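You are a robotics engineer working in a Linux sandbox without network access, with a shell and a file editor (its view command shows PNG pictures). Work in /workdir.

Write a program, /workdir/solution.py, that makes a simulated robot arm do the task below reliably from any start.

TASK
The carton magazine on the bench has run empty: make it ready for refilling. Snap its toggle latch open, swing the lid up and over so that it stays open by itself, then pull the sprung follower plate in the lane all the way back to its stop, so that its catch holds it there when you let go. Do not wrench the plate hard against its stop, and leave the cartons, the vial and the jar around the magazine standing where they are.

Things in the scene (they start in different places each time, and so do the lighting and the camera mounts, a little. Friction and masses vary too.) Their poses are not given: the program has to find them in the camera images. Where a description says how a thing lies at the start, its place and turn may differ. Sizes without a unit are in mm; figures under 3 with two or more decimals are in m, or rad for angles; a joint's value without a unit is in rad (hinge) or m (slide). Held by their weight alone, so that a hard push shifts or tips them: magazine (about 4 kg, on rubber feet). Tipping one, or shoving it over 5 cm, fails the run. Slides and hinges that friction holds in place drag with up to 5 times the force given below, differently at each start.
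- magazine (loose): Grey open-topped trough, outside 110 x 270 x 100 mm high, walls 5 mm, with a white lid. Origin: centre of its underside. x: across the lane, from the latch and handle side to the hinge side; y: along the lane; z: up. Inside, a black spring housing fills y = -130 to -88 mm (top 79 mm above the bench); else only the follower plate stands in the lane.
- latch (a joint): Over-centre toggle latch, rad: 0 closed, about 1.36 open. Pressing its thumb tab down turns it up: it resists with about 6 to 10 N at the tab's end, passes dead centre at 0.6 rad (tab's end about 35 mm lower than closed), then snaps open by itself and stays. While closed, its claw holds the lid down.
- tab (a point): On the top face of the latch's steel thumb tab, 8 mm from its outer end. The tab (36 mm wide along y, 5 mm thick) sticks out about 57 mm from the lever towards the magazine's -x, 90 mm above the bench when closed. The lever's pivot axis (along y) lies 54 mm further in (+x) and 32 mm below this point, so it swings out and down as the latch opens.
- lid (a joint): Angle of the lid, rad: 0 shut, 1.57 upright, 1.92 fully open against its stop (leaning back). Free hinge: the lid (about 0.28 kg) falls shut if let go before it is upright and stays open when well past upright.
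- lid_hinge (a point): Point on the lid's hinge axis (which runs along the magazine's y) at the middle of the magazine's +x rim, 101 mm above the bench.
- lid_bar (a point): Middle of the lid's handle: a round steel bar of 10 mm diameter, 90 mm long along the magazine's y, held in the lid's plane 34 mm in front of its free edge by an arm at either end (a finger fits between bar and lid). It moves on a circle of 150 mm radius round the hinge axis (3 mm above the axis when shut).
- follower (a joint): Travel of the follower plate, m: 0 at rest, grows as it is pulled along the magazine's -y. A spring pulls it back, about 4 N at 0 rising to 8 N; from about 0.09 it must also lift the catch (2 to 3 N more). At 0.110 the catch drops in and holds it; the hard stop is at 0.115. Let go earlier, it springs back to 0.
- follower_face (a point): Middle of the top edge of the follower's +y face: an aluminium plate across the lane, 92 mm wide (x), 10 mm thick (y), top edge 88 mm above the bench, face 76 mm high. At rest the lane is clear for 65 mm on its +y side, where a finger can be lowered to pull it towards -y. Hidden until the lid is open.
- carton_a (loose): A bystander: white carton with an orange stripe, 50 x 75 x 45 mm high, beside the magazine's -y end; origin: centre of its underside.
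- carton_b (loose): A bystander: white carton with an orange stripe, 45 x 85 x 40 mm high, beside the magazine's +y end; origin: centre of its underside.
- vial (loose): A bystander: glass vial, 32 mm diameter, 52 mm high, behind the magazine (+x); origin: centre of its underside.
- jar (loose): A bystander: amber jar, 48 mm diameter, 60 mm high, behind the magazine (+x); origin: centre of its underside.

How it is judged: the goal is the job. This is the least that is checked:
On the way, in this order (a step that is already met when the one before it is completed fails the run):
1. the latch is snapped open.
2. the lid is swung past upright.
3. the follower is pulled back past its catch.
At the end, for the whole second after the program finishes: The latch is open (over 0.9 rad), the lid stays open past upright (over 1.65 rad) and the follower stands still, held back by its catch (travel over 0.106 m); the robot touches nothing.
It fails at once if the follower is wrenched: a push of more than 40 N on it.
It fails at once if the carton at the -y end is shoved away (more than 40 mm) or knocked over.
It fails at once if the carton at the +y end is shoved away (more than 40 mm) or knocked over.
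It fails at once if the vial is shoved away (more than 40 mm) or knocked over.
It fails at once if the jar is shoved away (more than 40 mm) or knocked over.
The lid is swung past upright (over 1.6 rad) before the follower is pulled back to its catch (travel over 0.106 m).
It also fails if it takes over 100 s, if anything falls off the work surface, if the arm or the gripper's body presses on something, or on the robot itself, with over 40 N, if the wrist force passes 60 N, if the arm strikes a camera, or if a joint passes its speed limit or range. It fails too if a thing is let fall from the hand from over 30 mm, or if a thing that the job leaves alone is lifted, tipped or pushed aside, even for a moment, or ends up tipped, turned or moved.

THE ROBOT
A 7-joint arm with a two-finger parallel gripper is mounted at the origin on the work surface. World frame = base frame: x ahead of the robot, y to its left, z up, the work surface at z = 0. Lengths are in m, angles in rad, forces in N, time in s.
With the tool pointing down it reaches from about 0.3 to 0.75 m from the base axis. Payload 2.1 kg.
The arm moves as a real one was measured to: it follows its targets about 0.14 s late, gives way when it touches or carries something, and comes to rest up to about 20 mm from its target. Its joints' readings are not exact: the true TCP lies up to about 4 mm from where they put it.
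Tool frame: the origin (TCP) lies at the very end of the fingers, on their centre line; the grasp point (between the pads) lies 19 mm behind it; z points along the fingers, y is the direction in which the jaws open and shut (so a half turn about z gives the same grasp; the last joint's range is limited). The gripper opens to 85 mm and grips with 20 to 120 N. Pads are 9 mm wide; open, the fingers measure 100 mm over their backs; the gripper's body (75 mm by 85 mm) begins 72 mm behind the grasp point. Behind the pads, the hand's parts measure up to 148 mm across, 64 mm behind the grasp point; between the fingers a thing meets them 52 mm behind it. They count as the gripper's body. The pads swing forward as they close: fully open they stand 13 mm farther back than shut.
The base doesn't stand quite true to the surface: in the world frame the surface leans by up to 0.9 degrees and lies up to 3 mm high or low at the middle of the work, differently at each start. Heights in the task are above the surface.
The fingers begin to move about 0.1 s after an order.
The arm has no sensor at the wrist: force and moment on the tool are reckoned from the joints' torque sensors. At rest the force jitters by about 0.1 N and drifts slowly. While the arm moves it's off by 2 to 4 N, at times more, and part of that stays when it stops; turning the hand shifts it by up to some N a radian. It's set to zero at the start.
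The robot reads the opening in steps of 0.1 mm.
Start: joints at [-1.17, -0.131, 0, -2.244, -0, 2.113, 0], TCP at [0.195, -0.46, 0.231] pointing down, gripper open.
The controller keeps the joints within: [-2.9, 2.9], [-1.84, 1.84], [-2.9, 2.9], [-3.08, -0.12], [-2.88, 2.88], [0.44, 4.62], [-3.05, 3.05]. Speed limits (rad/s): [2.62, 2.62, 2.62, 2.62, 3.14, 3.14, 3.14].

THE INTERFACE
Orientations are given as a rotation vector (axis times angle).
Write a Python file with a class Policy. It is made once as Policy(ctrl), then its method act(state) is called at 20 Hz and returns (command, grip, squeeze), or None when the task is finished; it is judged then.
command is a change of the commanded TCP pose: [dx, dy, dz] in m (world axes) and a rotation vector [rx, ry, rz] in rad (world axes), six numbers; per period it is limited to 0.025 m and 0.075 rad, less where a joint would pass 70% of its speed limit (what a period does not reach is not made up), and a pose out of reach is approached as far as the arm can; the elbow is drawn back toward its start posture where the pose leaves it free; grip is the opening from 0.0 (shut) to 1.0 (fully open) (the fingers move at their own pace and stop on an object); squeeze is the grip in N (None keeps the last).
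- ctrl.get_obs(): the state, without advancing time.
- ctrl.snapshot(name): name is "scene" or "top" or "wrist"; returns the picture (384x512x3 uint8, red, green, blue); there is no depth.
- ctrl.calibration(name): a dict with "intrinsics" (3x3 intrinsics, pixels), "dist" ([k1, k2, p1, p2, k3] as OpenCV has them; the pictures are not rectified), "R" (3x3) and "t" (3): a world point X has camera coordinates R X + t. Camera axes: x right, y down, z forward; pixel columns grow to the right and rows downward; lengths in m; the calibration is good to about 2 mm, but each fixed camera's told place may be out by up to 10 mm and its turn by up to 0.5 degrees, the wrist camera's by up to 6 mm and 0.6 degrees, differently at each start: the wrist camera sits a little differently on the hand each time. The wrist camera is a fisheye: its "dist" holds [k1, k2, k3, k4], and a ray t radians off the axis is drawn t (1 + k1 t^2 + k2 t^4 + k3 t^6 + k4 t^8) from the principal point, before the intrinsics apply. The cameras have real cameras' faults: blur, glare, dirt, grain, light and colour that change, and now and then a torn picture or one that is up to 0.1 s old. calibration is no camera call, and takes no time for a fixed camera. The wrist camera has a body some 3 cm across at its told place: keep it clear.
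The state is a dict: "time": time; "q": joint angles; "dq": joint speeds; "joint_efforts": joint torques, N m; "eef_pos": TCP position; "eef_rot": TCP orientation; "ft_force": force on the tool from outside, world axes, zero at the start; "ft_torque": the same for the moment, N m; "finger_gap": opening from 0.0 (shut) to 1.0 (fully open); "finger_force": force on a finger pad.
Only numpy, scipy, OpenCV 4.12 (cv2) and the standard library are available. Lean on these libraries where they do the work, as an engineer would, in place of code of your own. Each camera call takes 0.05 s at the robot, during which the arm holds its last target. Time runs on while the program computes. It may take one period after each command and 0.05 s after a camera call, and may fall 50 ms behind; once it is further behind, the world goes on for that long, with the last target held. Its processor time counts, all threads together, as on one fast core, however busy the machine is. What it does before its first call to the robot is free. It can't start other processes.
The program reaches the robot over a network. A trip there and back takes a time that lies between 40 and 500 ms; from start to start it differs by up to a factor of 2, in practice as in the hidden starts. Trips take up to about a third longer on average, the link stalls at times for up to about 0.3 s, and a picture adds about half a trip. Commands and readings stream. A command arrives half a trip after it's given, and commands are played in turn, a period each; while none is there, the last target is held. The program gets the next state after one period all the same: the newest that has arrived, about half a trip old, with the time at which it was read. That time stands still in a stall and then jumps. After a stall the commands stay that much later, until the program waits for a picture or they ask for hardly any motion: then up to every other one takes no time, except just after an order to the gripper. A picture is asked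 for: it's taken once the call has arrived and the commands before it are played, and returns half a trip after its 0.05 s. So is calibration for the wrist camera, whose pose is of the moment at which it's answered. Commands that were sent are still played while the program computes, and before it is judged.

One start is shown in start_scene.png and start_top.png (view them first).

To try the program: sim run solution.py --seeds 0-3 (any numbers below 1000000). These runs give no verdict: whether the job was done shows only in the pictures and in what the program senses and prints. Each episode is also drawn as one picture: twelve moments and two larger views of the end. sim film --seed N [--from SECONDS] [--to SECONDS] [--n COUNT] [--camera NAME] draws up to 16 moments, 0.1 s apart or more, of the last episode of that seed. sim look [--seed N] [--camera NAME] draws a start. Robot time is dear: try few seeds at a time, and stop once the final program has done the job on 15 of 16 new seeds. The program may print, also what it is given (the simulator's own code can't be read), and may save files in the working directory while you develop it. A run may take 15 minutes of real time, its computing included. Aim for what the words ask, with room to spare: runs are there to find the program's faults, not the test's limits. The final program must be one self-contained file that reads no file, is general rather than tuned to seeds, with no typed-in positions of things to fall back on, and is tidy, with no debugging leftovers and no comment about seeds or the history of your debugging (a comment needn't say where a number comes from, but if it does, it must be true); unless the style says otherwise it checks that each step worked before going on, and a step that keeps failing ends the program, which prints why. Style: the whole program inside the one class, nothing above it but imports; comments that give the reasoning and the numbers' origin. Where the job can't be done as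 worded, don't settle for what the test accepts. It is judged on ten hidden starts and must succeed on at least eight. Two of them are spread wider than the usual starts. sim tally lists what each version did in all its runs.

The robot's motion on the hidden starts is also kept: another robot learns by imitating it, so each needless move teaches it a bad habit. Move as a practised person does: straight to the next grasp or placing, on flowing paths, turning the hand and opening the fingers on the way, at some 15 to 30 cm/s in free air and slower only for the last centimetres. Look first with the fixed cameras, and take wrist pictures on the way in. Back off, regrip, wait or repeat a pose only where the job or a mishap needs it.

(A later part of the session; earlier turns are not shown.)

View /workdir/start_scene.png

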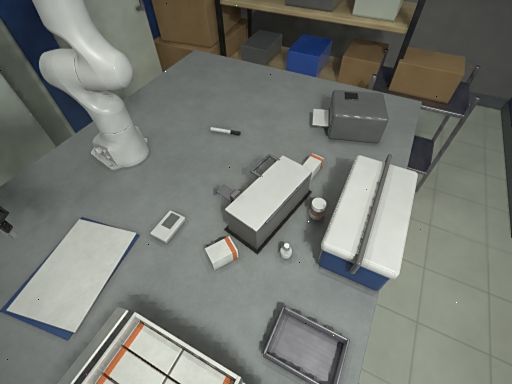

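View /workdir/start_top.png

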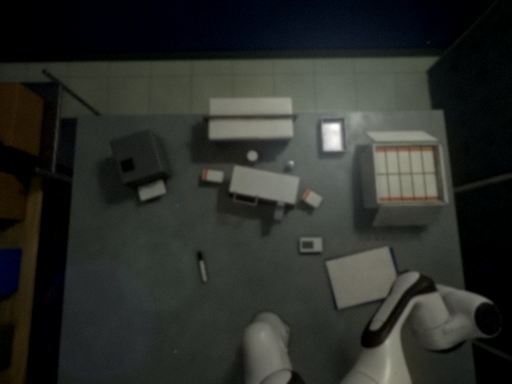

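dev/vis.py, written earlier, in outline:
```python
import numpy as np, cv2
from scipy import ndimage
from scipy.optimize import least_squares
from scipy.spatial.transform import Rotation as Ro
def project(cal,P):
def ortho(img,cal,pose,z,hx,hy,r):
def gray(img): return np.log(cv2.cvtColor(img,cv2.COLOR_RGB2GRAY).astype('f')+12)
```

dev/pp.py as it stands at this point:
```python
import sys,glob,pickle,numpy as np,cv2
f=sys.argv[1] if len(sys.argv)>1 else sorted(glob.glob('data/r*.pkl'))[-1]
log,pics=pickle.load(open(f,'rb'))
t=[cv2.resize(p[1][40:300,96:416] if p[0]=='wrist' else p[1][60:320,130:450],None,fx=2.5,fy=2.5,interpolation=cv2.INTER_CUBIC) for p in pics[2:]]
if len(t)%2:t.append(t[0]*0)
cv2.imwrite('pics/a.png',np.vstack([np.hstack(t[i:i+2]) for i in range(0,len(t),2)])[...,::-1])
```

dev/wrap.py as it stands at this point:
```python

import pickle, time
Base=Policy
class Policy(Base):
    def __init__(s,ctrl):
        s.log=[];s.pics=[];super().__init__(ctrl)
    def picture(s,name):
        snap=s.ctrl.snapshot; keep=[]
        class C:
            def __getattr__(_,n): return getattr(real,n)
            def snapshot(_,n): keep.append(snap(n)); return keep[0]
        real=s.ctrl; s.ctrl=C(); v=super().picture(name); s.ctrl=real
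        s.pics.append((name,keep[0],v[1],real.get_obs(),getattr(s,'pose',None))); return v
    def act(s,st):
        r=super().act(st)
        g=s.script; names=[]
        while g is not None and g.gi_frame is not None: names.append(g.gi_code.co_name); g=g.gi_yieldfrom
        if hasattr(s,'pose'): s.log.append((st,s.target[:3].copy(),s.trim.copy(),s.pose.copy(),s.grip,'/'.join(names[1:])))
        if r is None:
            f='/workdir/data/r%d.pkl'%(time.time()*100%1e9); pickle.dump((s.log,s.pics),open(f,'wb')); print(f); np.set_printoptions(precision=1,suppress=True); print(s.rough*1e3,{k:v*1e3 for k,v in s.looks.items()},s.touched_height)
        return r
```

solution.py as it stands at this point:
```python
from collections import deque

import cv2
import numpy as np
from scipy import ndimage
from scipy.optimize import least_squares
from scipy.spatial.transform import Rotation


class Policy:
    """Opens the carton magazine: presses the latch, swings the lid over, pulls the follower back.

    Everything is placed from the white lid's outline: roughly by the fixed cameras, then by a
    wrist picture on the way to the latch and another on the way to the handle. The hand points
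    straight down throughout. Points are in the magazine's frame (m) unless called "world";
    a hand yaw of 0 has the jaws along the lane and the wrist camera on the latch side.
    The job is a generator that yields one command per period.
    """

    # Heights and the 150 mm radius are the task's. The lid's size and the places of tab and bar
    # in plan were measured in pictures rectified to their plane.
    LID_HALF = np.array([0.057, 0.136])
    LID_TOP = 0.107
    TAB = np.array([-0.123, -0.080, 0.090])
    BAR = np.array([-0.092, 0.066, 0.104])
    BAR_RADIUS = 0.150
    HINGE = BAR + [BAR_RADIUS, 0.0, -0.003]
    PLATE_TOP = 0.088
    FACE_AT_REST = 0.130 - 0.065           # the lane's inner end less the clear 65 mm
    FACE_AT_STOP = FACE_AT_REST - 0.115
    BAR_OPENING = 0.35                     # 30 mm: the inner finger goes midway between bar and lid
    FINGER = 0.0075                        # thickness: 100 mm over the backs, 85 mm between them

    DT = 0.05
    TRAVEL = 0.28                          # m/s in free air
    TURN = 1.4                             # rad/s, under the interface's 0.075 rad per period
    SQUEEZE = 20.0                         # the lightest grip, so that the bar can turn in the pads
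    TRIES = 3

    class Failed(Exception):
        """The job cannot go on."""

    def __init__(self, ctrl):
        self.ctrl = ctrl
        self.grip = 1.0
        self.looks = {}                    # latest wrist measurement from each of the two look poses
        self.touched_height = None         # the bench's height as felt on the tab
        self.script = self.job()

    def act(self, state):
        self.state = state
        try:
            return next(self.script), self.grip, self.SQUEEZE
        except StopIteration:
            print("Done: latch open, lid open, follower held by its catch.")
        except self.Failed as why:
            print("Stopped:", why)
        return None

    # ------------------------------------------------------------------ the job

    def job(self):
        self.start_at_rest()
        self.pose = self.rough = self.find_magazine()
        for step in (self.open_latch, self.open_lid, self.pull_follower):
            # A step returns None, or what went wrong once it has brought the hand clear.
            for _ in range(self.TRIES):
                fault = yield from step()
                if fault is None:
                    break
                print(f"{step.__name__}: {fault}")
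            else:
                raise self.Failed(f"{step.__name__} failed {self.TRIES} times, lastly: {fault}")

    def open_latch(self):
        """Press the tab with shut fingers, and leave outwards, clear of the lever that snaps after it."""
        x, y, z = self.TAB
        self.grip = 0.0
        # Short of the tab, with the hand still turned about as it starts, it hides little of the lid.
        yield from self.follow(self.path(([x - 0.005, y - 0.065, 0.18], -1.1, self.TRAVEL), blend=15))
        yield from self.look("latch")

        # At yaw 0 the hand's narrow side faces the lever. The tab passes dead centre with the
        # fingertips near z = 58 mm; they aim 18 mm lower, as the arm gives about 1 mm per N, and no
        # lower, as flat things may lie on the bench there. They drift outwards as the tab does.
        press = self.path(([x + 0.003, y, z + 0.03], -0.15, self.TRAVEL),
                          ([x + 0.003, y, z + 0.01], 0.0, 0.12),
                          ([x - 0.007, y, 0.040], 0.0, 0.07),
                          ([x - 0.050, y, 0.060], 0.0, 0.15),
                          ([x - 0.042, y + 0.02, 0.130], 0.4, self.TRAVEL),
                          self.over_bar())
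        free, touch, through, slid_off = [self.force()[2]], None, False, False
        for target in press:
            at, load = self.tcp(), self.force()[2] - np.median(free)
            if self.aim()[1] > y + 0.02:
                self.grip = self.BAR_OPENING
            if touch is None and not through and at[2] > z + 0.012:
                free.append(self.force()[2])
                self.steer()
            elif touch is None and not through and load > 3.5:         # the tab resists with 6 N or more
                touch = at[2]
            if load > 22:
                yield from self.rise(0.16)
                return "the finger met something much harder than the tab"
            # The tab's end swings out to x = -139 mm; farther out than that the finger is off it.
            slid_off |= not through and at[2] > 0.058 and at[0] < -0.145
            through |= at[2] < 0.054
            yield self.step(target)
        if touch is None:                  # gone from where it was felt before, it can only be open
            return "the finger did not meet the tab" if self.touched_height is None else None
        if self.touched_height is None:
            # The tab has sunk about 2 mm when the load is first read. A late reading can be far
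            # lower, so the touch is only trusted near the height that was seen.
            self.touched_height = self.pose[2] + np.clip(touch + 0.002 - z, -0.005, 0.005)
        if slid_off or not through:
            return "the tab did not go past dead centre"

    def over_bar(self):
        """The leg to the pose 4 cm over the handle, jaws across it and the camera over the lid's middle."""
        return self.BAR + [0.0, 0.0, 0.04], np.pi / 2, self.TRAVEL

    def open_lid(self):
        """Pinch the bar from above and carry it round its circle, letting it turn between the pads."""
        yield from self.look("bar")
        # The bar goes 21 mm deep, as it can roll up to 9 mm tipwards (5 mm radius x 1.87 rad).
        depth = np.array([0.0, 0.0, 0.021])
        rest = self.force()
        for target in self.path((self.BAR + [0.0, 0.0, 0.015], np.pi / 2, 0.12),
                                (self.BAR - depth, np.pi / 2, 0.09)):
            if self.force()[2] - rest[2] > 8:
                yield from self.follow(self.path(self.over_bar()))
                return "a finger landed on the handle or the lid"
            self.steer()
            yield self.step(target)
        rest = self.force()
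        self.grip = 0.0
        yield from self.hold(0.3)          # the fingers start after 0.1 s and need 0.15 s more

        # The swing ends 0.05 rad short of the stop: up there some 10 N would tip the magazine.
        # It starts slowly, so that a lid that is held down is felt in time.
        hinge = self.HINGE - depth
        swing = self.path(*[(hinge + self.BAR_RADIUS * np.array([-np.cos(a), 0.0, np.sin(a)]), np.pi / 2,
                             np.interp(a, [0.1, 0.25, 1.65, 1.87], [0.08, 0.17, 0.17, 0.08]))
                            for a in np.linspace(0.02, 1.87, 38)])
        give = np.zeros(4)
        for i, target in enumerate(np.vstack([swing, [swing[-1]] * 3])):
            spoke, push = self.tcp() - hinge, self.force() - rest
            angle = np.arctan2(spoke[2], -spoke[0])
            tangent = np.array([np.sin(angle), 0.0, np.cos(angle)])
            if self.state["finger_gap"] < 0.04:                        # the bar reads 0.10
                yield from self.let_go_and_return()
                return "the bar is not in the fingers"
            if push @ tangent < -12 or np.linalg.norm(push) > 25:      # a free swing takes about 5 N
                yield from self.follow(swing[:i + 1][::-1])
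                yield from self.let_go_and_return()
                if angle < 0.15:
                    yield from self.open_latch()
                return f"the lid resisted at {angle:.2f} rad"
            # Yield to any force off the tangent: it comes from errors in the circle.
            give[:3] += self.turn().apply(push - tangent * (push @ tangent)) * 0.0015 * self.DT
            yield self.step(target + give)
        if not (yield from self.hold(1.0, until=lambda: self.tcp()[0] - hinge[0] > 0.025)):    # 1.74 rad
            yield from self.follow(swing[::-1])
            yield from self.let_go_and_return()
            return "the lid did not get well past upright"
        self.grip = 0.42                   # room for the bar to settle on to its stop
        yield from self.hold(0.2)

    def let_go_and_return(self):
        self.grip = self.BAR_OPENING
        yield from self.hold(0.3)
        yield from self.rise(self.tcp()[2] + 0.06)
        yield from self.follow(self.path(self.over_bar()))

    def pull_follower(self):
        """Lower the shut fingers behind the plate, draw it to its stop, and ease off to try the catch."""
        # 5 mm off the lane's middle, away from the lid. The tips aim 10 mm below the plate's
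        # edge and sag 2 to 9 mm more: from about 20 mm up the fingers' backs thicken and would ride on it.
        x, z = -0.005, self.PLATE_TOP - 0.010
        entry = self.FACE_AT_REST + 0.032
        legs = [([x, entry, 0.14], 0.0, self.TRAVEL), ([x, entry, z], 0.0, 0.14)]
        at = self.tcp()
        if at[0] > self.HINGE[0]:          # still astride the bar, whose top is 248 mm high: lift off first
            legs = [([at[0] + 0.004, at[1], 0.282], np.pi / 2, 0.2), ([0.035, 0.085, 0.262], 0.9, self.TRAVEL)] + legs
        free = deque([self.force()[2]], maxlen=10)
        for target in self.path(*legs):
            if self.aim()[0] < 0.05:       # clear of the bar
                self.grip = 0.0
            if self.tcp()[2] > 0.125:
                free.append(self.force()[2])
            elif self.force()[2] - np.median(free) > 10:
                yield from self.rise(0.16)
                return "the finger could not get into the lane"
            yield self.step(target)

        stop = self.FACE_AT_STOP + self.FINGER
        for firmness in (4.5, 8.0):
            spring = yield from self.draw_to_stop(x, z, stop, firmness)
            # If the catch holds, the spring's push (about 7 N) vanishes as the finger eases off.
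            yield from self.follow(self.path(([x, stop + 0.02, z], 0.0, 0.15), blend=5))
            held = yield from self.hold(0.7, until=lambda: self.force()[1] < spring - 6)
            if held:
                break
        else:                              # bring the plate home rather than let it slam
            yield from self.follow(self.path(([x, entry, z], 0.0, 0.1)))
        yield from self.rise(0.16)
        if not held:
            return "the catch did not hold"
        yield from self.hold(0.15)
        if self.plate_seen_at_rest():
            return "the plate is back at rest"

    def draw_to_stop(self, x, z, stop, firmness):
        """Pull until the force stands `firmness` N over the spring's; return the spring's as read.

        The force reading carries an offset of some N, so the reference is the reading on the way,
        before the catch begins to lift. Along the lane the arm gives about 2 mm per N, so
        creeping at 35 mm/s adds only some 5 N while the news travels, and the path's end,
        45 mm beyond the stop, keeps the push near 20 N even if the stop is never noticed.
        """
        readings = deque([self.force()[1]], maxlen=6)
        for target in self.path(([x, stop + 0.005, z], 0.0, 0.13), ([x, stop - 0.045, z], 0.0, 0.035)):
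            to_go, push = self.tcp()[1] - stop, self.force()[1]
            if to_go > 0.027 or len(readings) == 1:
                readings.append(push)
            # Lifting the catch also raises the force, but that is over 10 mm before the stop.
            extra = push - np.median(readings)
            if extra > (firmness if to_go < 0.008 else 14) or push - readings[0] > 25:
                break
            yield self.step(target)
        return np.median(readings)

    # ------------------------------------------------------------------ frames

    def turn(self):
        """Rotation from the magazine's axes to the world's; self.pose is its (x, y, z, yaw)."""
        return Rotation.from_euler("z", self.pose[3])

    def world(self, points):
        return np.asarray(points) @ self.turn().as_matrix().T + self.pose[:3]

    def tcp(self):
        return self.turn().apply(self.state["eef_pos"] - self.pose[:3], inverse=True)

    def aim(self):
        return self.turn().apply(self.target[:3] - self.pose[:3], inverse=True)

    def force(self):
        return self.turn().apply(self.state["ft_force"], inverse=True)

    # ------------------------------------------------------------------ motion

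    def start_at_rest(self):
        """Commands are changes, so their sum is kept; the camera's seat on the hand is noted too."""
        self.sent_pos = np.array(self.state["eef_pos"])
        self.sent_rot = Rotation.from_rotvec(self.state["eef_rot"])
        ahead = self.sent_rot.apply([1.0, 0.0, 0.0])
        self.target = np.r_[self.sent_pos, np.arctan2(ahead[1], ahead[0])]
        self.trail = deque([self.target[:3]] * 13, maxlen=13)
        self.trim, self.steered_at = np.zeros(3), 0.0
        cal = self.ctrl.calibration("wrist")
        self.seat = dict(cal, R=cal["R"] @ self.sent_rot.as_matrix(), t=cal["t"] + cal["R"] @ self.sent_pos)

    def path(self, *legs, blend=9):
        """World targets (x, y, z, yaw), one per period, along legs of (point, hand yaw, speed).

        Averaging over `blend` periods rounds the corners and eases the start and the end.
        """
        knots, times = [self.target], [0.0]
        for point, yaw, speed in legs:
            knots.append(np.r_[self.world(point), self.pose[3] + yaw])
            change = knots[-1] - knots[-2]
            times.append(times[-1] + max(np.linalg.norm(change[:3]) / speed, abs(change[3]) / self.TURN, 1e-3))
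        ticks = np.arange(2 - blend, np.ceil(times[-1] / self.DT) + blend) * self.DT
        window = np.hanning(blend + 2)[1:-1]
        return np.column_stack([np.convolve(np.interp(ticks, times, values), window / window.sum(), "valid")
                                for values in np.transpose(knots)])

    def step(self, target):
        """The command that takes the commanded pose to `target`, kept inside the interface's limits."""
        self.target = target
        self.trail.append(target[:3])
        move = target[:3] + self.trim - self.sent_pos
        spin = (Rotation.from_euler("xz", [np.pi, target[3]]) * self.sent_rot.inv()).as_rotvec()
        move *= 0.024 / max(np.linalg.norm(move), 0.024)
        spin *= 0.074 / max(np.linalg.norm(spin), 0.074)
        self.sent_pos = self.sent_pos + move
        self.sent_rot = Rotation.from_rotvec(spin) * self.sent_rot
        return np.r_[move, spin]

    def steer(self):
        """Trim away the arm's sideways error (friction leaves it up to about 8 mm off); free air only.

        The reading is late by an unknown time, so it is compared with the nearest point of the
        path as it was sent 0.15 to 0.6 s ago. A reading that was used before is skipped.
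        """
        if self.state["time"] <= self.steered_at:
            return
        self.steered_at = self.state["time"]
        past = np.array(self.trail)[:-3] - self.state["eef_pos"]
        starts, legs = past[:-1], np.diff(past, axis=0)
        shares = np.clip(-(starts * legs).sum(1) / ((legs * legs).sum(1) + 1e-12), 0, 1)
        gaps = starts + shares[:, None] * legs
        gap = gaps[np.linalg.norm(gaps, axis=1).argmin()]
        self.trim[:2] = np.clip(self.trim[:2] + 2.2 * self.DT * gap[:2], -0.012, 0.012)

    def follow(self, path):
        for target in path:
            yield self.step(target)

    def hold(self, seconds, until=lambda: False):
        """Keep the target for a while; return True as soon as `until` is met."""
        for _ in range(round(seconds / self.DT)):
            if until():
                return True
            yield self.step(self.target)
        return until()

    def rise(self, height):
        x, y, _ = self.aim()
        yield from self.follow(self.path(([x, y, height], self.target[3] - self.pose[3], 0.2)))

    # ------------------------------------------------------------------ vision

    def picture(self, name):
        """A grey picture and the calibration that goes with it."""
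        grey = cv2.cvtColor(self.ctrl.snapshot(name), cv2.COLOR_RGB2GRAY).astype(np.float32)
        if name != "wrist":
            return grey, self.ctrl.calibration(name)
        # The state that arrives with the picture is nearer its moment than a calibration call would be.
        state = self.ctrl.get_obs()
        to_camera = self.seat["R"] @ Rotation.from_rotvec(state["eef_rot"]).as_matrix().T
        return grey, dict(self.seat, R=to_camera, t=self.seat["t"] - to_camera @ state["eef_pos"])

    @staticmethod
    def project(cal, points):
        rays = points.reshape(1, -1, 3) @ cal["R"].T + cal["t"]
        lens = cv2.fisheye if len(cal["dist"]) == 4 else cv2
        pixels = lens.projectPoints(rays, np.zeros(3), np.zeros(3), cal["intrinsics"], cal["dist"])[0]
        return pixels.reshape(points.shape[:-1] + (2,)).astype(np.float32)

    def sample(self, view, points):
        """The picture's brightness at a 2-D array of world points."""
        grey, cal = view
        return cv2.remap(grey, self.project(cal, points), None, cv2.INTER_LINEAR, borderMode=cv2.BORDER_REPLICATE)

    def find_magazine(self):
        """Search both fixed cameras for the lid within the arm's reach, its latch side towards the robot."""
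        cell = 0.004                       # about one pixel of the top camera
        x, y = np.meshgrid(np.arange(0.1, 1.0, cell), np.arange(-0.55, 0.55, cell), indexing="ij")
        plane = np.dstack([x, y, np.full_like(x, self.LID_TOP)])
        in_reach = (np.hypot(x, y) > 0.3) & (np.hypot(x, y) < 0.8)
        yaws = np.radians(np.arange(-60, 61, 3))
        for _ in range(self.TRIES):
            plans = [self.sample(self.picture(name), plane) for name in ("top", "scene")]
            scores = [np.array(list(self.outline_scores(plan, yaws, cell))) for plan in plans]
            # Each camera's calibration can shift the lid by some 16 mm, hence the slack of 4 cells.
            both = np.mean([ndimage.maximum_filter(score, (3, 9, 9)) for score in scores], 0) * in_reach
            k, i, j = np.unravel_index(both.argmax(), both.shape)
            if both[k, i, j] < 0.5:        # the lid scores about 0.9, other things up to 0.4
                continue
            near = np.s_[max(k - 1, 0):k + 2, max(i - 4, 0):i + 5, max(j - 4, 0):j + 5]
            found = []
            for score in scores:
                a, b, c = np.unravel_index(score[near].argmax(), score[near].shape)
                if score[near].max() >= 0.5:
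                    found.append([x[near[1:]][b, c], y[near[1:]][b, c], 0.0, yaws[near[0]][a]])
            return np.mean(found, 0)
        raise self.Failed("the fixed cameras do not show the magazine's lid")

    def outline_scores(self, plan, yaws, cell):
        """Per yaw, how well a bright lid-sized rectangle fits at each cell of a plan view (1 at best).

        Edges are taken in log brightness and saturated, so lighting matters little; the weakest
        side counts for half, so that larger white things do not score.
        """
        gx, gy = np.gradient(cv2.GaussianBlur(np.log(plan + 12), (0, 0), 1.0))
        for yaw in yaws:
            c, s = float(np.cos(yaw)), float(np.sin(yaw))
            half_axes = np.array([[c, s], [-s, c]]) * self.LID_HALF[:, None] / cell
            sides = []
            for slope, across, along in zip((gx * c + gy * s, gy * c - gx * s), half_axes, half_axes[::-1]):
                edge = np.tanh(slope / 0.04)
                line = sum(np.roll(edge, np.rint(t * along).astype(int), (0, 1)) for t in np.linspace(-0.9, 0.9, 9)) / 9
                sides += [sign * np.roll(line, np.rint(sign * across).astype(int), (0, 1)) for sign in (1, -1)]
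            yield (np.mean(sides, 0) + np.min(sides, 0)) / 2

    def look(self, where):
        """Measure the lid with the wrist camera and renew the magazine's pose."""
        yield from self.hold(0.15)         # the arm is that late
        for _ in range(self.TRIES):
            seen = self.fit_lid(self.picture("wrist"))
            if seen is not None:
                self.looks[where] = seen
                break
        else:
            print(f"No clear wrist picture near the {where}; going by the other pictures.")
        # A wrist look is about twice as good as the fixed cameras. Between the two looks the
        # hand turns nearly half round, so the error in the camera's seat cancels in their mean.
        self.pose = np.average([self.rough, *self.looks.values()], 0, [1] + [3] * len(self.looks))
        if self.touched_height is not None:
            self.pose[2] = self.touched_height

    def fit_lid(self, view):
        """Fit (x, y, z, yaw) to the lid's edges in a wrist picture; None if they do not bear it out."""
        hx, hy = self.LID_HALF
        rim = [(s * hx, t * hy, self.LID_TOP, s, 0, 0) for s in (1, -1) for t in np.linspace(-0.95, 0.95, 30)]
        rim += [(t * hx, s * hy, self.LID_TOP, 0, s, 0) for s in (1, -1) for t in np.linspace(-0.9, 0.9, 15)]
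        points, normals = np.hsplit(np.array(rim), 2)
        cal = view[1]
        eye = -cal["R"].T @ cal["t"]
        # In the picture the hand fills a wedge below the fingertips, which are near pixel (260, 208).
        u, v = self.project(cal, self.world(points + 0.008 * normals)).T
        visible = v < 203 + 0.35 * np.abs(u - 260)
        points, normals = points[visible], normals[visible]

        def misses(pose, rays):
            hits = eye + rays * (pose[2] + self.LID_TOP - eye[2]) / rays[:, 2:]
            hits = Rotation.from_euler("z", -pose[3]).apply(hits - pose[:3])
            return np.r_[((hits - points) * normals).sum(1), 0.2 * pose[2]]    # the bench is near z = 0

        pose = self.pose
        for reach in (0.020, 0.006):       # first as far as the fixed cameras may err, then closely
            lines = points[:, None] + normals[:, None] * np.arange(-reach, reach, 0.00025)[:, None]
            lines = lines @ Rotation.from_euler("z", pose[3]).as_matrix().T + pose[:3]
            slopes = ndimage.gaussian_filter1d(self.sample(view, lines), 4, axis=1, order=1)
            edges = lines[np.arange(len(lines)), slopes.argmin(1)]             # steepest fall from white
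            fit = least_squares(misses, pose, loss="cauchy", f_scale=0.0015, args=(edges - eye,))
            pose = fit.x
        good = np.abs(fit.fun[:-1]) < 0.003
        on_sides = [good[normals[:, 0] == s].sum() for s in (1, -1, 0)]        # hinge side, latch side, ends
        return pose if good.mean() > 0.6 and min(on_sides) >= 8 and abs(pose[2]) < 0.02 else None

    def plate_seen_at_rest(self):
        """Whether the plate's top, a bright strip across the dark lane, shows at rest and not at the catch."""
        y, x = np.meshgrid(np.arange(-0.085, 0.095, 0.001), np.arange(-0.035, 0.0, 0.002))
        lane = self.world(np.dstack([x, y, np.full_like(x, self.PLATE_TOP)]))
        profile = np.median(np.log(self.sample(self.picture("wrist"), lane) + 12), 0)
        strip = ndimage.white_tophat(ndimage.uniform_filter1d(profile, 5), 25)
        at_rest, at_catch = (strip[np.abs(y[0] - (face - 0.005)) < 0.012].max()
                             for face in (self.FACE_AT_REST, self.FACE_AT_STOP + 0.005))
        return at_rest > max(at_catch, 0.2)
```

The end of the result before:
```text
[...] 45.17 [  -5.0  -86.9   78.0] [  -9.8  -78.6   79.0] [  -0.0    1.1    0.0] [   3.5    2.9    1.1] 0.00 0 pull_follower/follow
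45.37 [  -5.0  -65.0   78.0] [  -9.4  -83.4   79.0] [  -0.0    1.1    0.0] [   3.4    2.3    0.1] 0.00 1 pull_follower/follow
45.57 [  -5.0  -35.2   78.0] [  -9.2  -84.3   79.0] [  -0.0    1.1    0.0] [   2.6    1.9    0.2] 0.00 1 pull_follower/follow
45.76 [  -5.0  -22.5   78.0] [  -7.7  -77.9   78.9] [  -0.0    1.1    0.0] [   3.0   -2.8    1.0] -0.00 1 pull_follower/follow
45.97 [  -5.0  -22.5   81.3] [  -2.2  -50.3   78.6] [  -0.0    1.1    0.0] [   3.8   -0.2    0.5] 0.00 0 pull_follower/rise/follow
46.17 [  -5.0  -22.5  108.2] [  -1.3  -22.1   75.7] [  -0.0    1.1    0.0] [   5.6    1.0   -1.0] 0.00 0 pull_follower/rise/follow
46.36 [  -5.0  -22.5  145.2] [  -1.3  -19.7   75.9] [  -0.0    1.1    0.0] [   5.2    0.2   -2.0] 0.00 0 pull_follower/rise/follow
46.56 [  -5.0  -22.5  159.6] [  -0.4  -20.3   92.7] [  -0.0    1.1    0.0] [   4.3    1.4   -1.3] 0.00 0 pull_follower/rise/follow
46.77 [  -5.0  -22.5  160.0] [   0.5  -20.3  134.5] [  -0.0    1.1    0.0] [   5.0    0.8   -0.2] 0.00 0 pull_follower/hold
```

```bash
cd /workdir; python - <<'E'
s=open('solution.py').read()
def rep(a,b):
    global s
    assert s.count(a)==1,a
    s=s.replace(a,b)
rep('''        for reach in (0.020, 0.006):       # first as far as the fixed cameras may err, then closely
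            lines = points[:, None] + normals[:, None] * np.arange(-reach, reach, 0.00025)[:, None]
''','''        # Outwards the search first reaches as far as the fixed cameras may err, then less. Inwards the
        # lid is blank, so it always reaches far: an edge found on a carton beyond cannot pass for it.
        for reach in (0.022, 0.012, 0.008):
            lines = points[:, None] + normals[:, None] * np.arange(-0.035, reach, 0.00025)[:, None]
''')
rep('''        on_sides = [good[normals[:, 0] == s].sum() for s in (1, -1, 0)]        # hinge side, latch side, ends
        return pose if good.mean() > 0.6 and min(on_sides) >= 8 and abs(pose[2]) < 0.02 else None
''','''        sides = [good[normals[:, 0] == s] for s in (1, -1, 0)]                 # hinge side, latch side, ends
        return pose if all(side.sum() >= max(9, len(side) / 2) for side in sides) and abs(pose[2]) < 0.02 else None
''')
a=s.index("    def plate_seen_at_rest")
s=s[:a]+'''    def plate_at_catch(self, view):
        """Whether the plate's top, the brightest strip across the dark lane, lies where the catch holds it."""
        y, x = np.meshgrid(np.arange(-0.085, 0.105, 0.001), np.arange(-0.035, 0.0, 0.002))
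        lane = self.world(np.dstack([x, y, np.full_like(x, self.PLATE_TOP)]))
        profile = np.median(np.log(self.sample(view, lane) + 12), 0)
        strip = ndimage.white_tophat(ndimage.uniform_filter1d(profile, 5), 25)
        # Held 5 mm short of the stop, the 10 mm plate has its middle where its face was at the stop.
        return strip.max() > 0.1 and abs(y[0, strip.argmax()] - self.FACE_AT_STOP) < 0.015
'''
rep('''        if self.plate_seen_at_rest():
            return "the plate is back at rest"
''','''        if not any(self.plate_at_catch(self.picture("wrist")) for _ in range(self.TRIES)):
            return "the plate is not seen at its catch"
''')
rep('''self.path((self.BAR + [0.0, 0.0, 0.015], np.pi / 2, 0.12),
                                (self.BAR - depth, np.pi / 2, 0.09)):''','''self.path((self.BAR + [0.0, 0.0, 0.03], np.pi / 2, 0.1),
                                (self.BAR - depth, np.pi / 2, 0.1)):''')
rep("np.median(free) > 10","np.median(free) > 7")
open('solution.py','w').write(s)
E
cat > dev/off.py <<'E'
import sys,glob,pickle,time; sys.path.insert(0,'.')
import numpy as np,cv2,solution
from scipy import ndimage
np.set_printoptions(precision=1,suppress=True,linewidth=200); rng=np.random.default_rng(0)
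G=lambda p:(cv2.cvtColor(p[1],cv2.COLOR_RGB2GRAY).astype('f'),p[2])
for f in sorted(glob.glob('data/r*.pkl'))[int(sys.argv[1]):]:
    log,pics=pickle.load(open(f,'rb')); P=solution.Policy(None); W=[p for p in pics if p[0]=='wrist']; out=f[-10:-4]
    for p in (W[:2] if len(W)<5 else W[:1]):
        P.pose=p[4].copy(); t=time.time(); ref=P.fit_lid(G(p)); t=time.time()-t
        if ref is None: out+=' | NONE'; continue
        out+=' | %s %.2fs'%((ref-log[-1][3])*1e3,t)
        for e in(.016,.04):
            r=[0,0,0]
            for k in range(25):
                P.pose=ref*[1,1,0,1]+rng.uniform(-1,1,4)*[e,e,0,.05]; q=P.fit_lid(G(p))
                r[1 if q is None else 0 if np.abs(q-ref)[:2].max()<.003 else 2]+=1
            out+=' ok/none/bad %s'%r
    P.pose=log[-1][3]
    y, x = np.meshgrid(np.arange(-0.085, 0.105, 0.001), np.arange(-0.035, 0.0, 0.002))
    s=ndimage.white_tophat(ndimage.uniform_filter1d(np.median(np.log(P.sample(G(W[-1]),P.world(np.dstack([x,y,0*x+.088])))+12),0),5),25)
    i=s.argmax(); print(out,P.plate_at_catch(G(W[-1])),'%.0f %.2f next %.2f'%(y[0,i]*1e3,s[i],s[abs(np.arange(len(s))-i)>15].max()))
E
python dev/off.py 0
```

```text
666027 | [-5.4 -2.9  2.9 -5.7] 0.04s ok/none/bad [24, 1, 0] ok/none/bad [11, 14, 0] | [ 6.5  0.6 -3.6  2.6] 0.04s ok/none/bad [25, 0, 0] ok/none/bad [12, 13, 0] False 60 1.08 next 0.44
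676718 | [-0.9 -3.6  2.4 -1.7] 0.03s ok/none/bad [24, 0, 1] ok/none/bad [10, 11, 4] | [ 0.   3.5 -1.6  2.6] 0.04s ok/none/bad [25, 0, 0] ok/none/bad [13, 12, 0] True -48 0.87 next 0.46
705597 | [ 1.8 -2.8 -0.4 -7.7] 0.04s ok/none/bad [10, 0, 15] ok/none/bad [7, 13, 5] | [-1.9  0.9 -8.8  7.4] 0.03s ok/none/bad [25, 0, 0] ok/none/bad [13, 12, 0] True -45 0.50 next 0.40
717352 | [  2.4   8.5  -4.3 -10.2] 0.04s ok/none/bad [25, 0, 0] ok/none/bad [8, 17, 0] | [-1.8 -7.7 -8.8 -0.7] 0.03s ok/none/bad [25, 0, 0] ok/none/bad [13, 12, 0] False -79 0.66 next 0.56
717357 | NONE | [ 2.2 -2.8 -6.   1.7] 0.02s ok/none/bad [25, 0, 0] ok/none/bad [17, 8, 0] True -53 1.28 next 0.50
717502 | [ 0.6  0.6  3.4 -4.9] 0.03s ok/none/bad [23, 2, 0] ok/none/bad [8, 17, 0] | [-0.9 -1.7 -5.5 -4.5] 0.03s ok/none/bad [25, 0, 0] ok/none/bad [10, 15, 0] True -47 0.80 next 0.23
717550 | [ 0.3  1.6 -5.1 -4.8] 0.03s ok/none/bad [25, 0, 0] ok/none/bad [11, 14, 0] | [ 1.2 -3.  -8.9  9.8] 0.03s ok/none/bad [25, 0, 0] ok/none/bad [11, 14, 0] True -50 1.32 next 0.39
729539 | [-3.4 27.1 -1.7  5.1] 0.03s ok/none/bad [16, 0, 9] ok/none/bad [7, 9, 9] False 89 0.34 next 0.25
```

```bash
cd /workdir; cat > dev/v6.py <<'E'
import sys,glob,pickle,time; sys.path.insert(0,'.'); sys.path.insert(0,'dev')
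import numpy as np,cv2,solution
from vis import ortho
np.set_printoptions(precision=1,suppress=True,linewidth=200); rng=np.random.default_rng(0)
G=lambda p:(cv2.cvtColor(p[1],cv2.COLOR_RGB2GRAY).astype('f'),p[2]); t=[]
for n in('705597','717357','729539','676718'):
    log,pics=pickle.load(open(glob.glob(f'data/r*{n}.pkl')[0],'rb')); P=solution.Policy(None); p=pics[2]; ref=p[4] if n=='729539' else log[-1][3]
    for k in range(6):
        P.pose=ref*[1,1,0,1]+rng.uniform(-1,1,4)*[.016,.016,0,.05]; q=P.fit_lid(G(p)); print(n,None if q is None else (q-ref)*1e3)
    im=ortho(p[1],p[2],ref[[0,1,3]],.107+ref[2],.12,.2,.0005).copy(); cv2.rectangle(im,(400-272,240-114),(400+272,240+114),(255,0,0),1); t.append(im)
cv2.imwrite('pics/a.png',np.vstack([np.hstack(t[:2]),np.hstack(t[2:])])[...,::-1])
E
python dev/v6.py
```

View /workdir/pics/a.png

```text
705597 [ 4.2  0.6 -3.6 -7.7]
705597 [ 1.5 -3.  -0.2 -6.8]
705597 [ 1.5 -3.1 -0.3 -6.9]
705597 [ 4.2  0.6 -3.7 -7.8]
705597 [ 3.2 -0.8 -2.3 -9.5]
705597 [ 4.3  0.7 -3.7 -8.1]
717357 [-7.6 -4.  10.  -5. ]
717357 None
717357 None
717357 None
717357 [ 0.9  3.9 -1.  -8.1]
717357 None
729539 [-7.6  6.   2.4 26.4]
729539 [-6.5  9.7  0.8 24.7]
729539 [-7.5  6.3  2.3 26.8]
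729539 [-6.7  9.2  1.  24.7]
729539 [-6.8  9.2  1.1 24.4]
729539 [-6.6  9.5  0.9 25.1]
676718 [ 0.  -2.4  1.  -3.6]
676718 [ 0.3 -2.2  0.7 -3.3]
676718 [-0.7 -3.3  2.1 -3.2]
676718 [-0.6 -3.1  1.9 -3. ]
676718 [-0.3 -2.9  1.4 -2.9]
676718 [-0.7 -3.3  2.1 -2.9]
```

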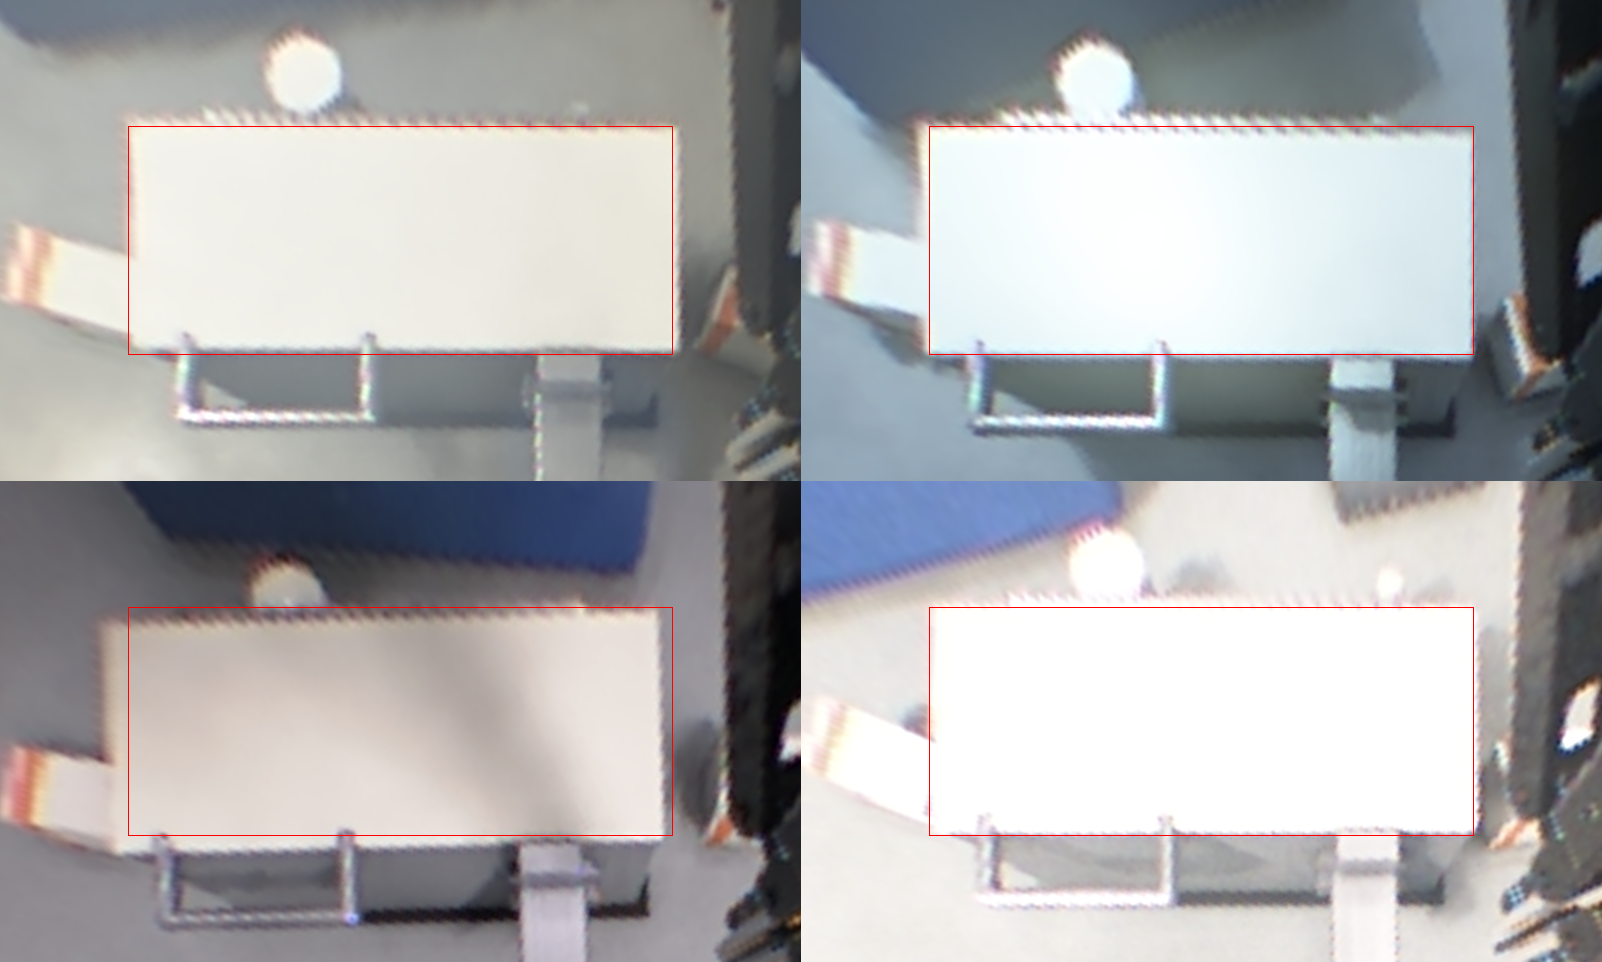

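```bash
cd /workdir; python - <<'E'
s=open('solution.py').read()
def rep(a,b):
    global s
    assert s.count(a)==1,a
    s=s.replace(a,b)
a=s.index("    def fit_lid"); b=s.index("    def plate_at_catch")
s=s[:a]+'''    def fit_lid(self, view):
        """The magazine's pose from the lid's edges in a wrist picture; None if they do not bear it out.

        The latch side and the -y end fix the pose: they lie nearly under the camera, where they are
        sharp and an error in height hardly shifts them. The hinge side only has to agree.
        """
        hx, hy = self.LID_HALF
        rim = [(s * hx, t * hy, self.LID_TOP, s, 0, 0) for s in (1, -1) for t in np.linspace(-0.95, 0.95, 30)]
        rim += [(t * hx, -hy, self.LID_TOP, 0, -1, 0) for t in np.linspace(-0.9, 0.9, 20)]
        points, normals = np.hsplit(np.array(rim), 2)
        # In the picture the hand fills a wedge below the fingertips, which are near pixel (260, 208).
        u, v = self.project(view[1], self.world(points)).T
        visible = v < 203 + 0.35 * np.abs(u - 260)
        points, normals = points[visible], normals[visible]
        side = normals[:, 0]               # -1 latch side, 0 end, +1 hinge side

        def misses(plan, edges):
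            edges = Rotation.from_euler("z", -plan[2]).apply(edges - [plan[0], plan[1], 0.0])
            return ((edges - points) * normals).sum(1)

        plan = self.pose[[0, 1, 3]]
        # Outwards the search first reaches as far as the fixed cameras may err, then less. Inwards the
        # lid is blank, so it always reaches far: an edge found on a carton beyond cannot pass for it.
        for reach in (0.022, 0.012):
            lines = points[:, None] + normals[:, None] * np.arange(-0.035, reach, 0.00025)[:, None]
            lines = lines @ Rotation.from_euler("z", plan[2]).as_matrix().T + [plan[0], plan[1], self.pose[2]]
            slopes = ndimage.gaussian_filter1d(self.sample(view, lines), 5, axis=1, order=1)
            edges = lines[np.arange(len(lines)), slopes.argmin(1)]             # steepest fall from white
            for loss in ("soft_l1", "cauchy"):
                plan = least_squares(lambda p: misses(p, edges)[side < 1], plan, loss=loss, f_scale=0.0015).x
        good = np.abs(misses(plan, edges)) < np.where(side < 1, 0.0025, 0.009)
        if all(good[side == s].sum() >= max(8, (side == s).sum() / 2) for s in (-1, 0, 1)):
            return np.insert(plan, 2, self.pose[2])
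        return None

'''+s[b:]
rep('''        profile = np.median(np.log(self.sample(view, lane) + 12), 0)
        strip = ndimage.white_tophat(ndimage.uniform_filter1d(profile, 5), 25)
''','''        profile = np.median(self.sample(view, lane), 0) + 12
        strip = ndimage.white_tophat(ndimage.uniform_filter1d(profile / np.median(profile), 7), 25)
        strip[y[0] < -0.07] = 0            # the spring housing's edge
''')
rep('''        self.touched_height = None         # the bench's height as felt on the tab
''','''        self.tab_felt = False
''')
rep('''        self.pose = np.average([self.rough, *self.looks.values()], 0, [1] + [3] * len(self.looks))
        if self.touched_height is not None:
            self.pose[2] = self.touched_height
''','''        plan = [0, 1, 3]                   # the height comes from the touch on the tab
        self.pose[plan] = np.average([self.rough, *self.looks.values()], 0, [1] + [3] * len(self.looks))[plan]
''')
rep("        self.pose = self.rough = self.find_magazine()\n","        self.rough = self.find_magazine()\n        self.pose = self.rough.copy()\n")
a=s.index("        free, touch, through"); b=s.index("    def over_bar")
s=s[:a]+'''        free, met, through, slid_off = [self.force()[2]], False, False, False
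        for target in press:
            at, load = self.tcp(), self.force()[2] - np.median(free)
            if self.aim()[1] > y + 0.02:
                self.grip = self.BAR_OPENING
            if not (met or through) and at[2] > z + 0.012:
                free.append(self.force()[2])
                self.steer()
            elif not (met or through) and load > 3.5:                  # the tab resists with 6 N or more
                met = True
                # The first touch gives the bench's height; the tab has sunk about 2 mm by then.
                # A reading that comes after a stall of the link can be far lower, and is not used.
                if not self.tab_felt and abs(at[2] + 0.002 - z) < 0.01:
                    self.pose[2] += at[2] + 0.002 - z
                self.tab_felt = True
            if load > 22:
                yield from self.rise(0.16)
                return "the finger met something much harder than the tab"
            # The tab's end swings out to x = -139 mm; farther out than that the finger is off it.
            slid_off |= not through and at[2] > 0.058 and at[0] < -0.145
            through |= at[2] < 0.054
            yield self.step(target)
        if not self.tab_felt:
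            return "the finger did not meet the tab"
        if met and (slid_off or not through):      # a tab gone from where it was felt before is open
            return "the tab did not go past dead centre"

'''+s[b:]
open('solution.py','w').write(s)
s=open('dev/wrap.py').read().replace("s.touched_height","s.pose[2]*1e3").replace("getattr(s,'pose',None)","np.array(getattr(s,'pose',None))"); open('dev/wrap.py','w').write(s)
s=open('dev/off.py').read()
s=s.replace("P.pose=ref*[1,1,0,1]+","P.pose=ref+").replace("s=ndimage.white_tophat(ndimage.uniform_filter1d(np.median(np.log(P.sample(G(W[-1]),P.world(np.dstack([x,y,0*x+.088])))+12),0),5),25)","pr=np.median(P.sample(G(W[-1]),P.world(np.dstack([x,y,0*x+.088]))),0)+12; s=ndimage.white_tophat(ndimage.uniform_filter1d(pr/np.median(pr),7),25); s[y[0]<-.07]=0")
open('dev/off.py','w').write(s)
E
python dev/off.py 0
```

```text
666027 | NONE | [5.4 4.4 2.5 6.8] 0.02s ok/none/bad [25, 0, 0] ok/none/bad [18, 7, 0] False 60 1.94 next 0.18
676718 | NONE | NONE True -48 1.21 next 0.13
705597 | [ 2.3 -3.8 -1.2 -3. ] 0.02s ok/none/bad [14, 11, 0] ok/none/bad [5, 19, 1] | [-2.4  5.9 -0.6 13.3] 0.02s ok/none/bad [25, 0, 0] ok/none/bad [15, 10, 0] True -46 0.53 next 0.04
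717352 | [ 0.5  5.5  0.  -4.8] 0.02s ok/none/bad [23, 2, 0] ok/none/bad [11, 14, 0] | [-2.4 -3.8 -3.2  5.2] 0.02s ok/none/bad [25, 0, 0] ok/none/bad [17, 8, 0] True -46 0.70 next 0.09
717357 | [ 0.6 -0.4 -3.6 -2.9] 0.02s ok/none/bad [13, 12, 0] ok/none/bad [4, 21, 0] | [2.5 1.9 1.2 8.7] 0.02s ok/none/bad [25, 0, 0] ok/none/bad [13, 12, 0] True -53 1.84 next 0.11
717502 | [ 5.   0.4 -5.9 -2.9] 0.03s ok/none/bad [12, 13, 0] ok/none/bad [2, 23, 0] | [-2.9  2.1  1.2  0.4] 0.02s ok/none/bad [25, 0, 0] ok/none/bad [12, 13, 0] True -47 1.13 next 0.11
717550 | [ -3.1 -13.4  -4.2   0.5] 0.02s ok/none/bad [0, 25, 0] ok/none/bad [4, 20, 1] | [ 1.2 -0.5 -5.   2.6] 0.02s ok/none/bad [25, 0, 0] ok/none/bad [16, 9, 0] True -50 2.11 next 0.09
729539 | NONE False 89 0.63 next 0.24
```

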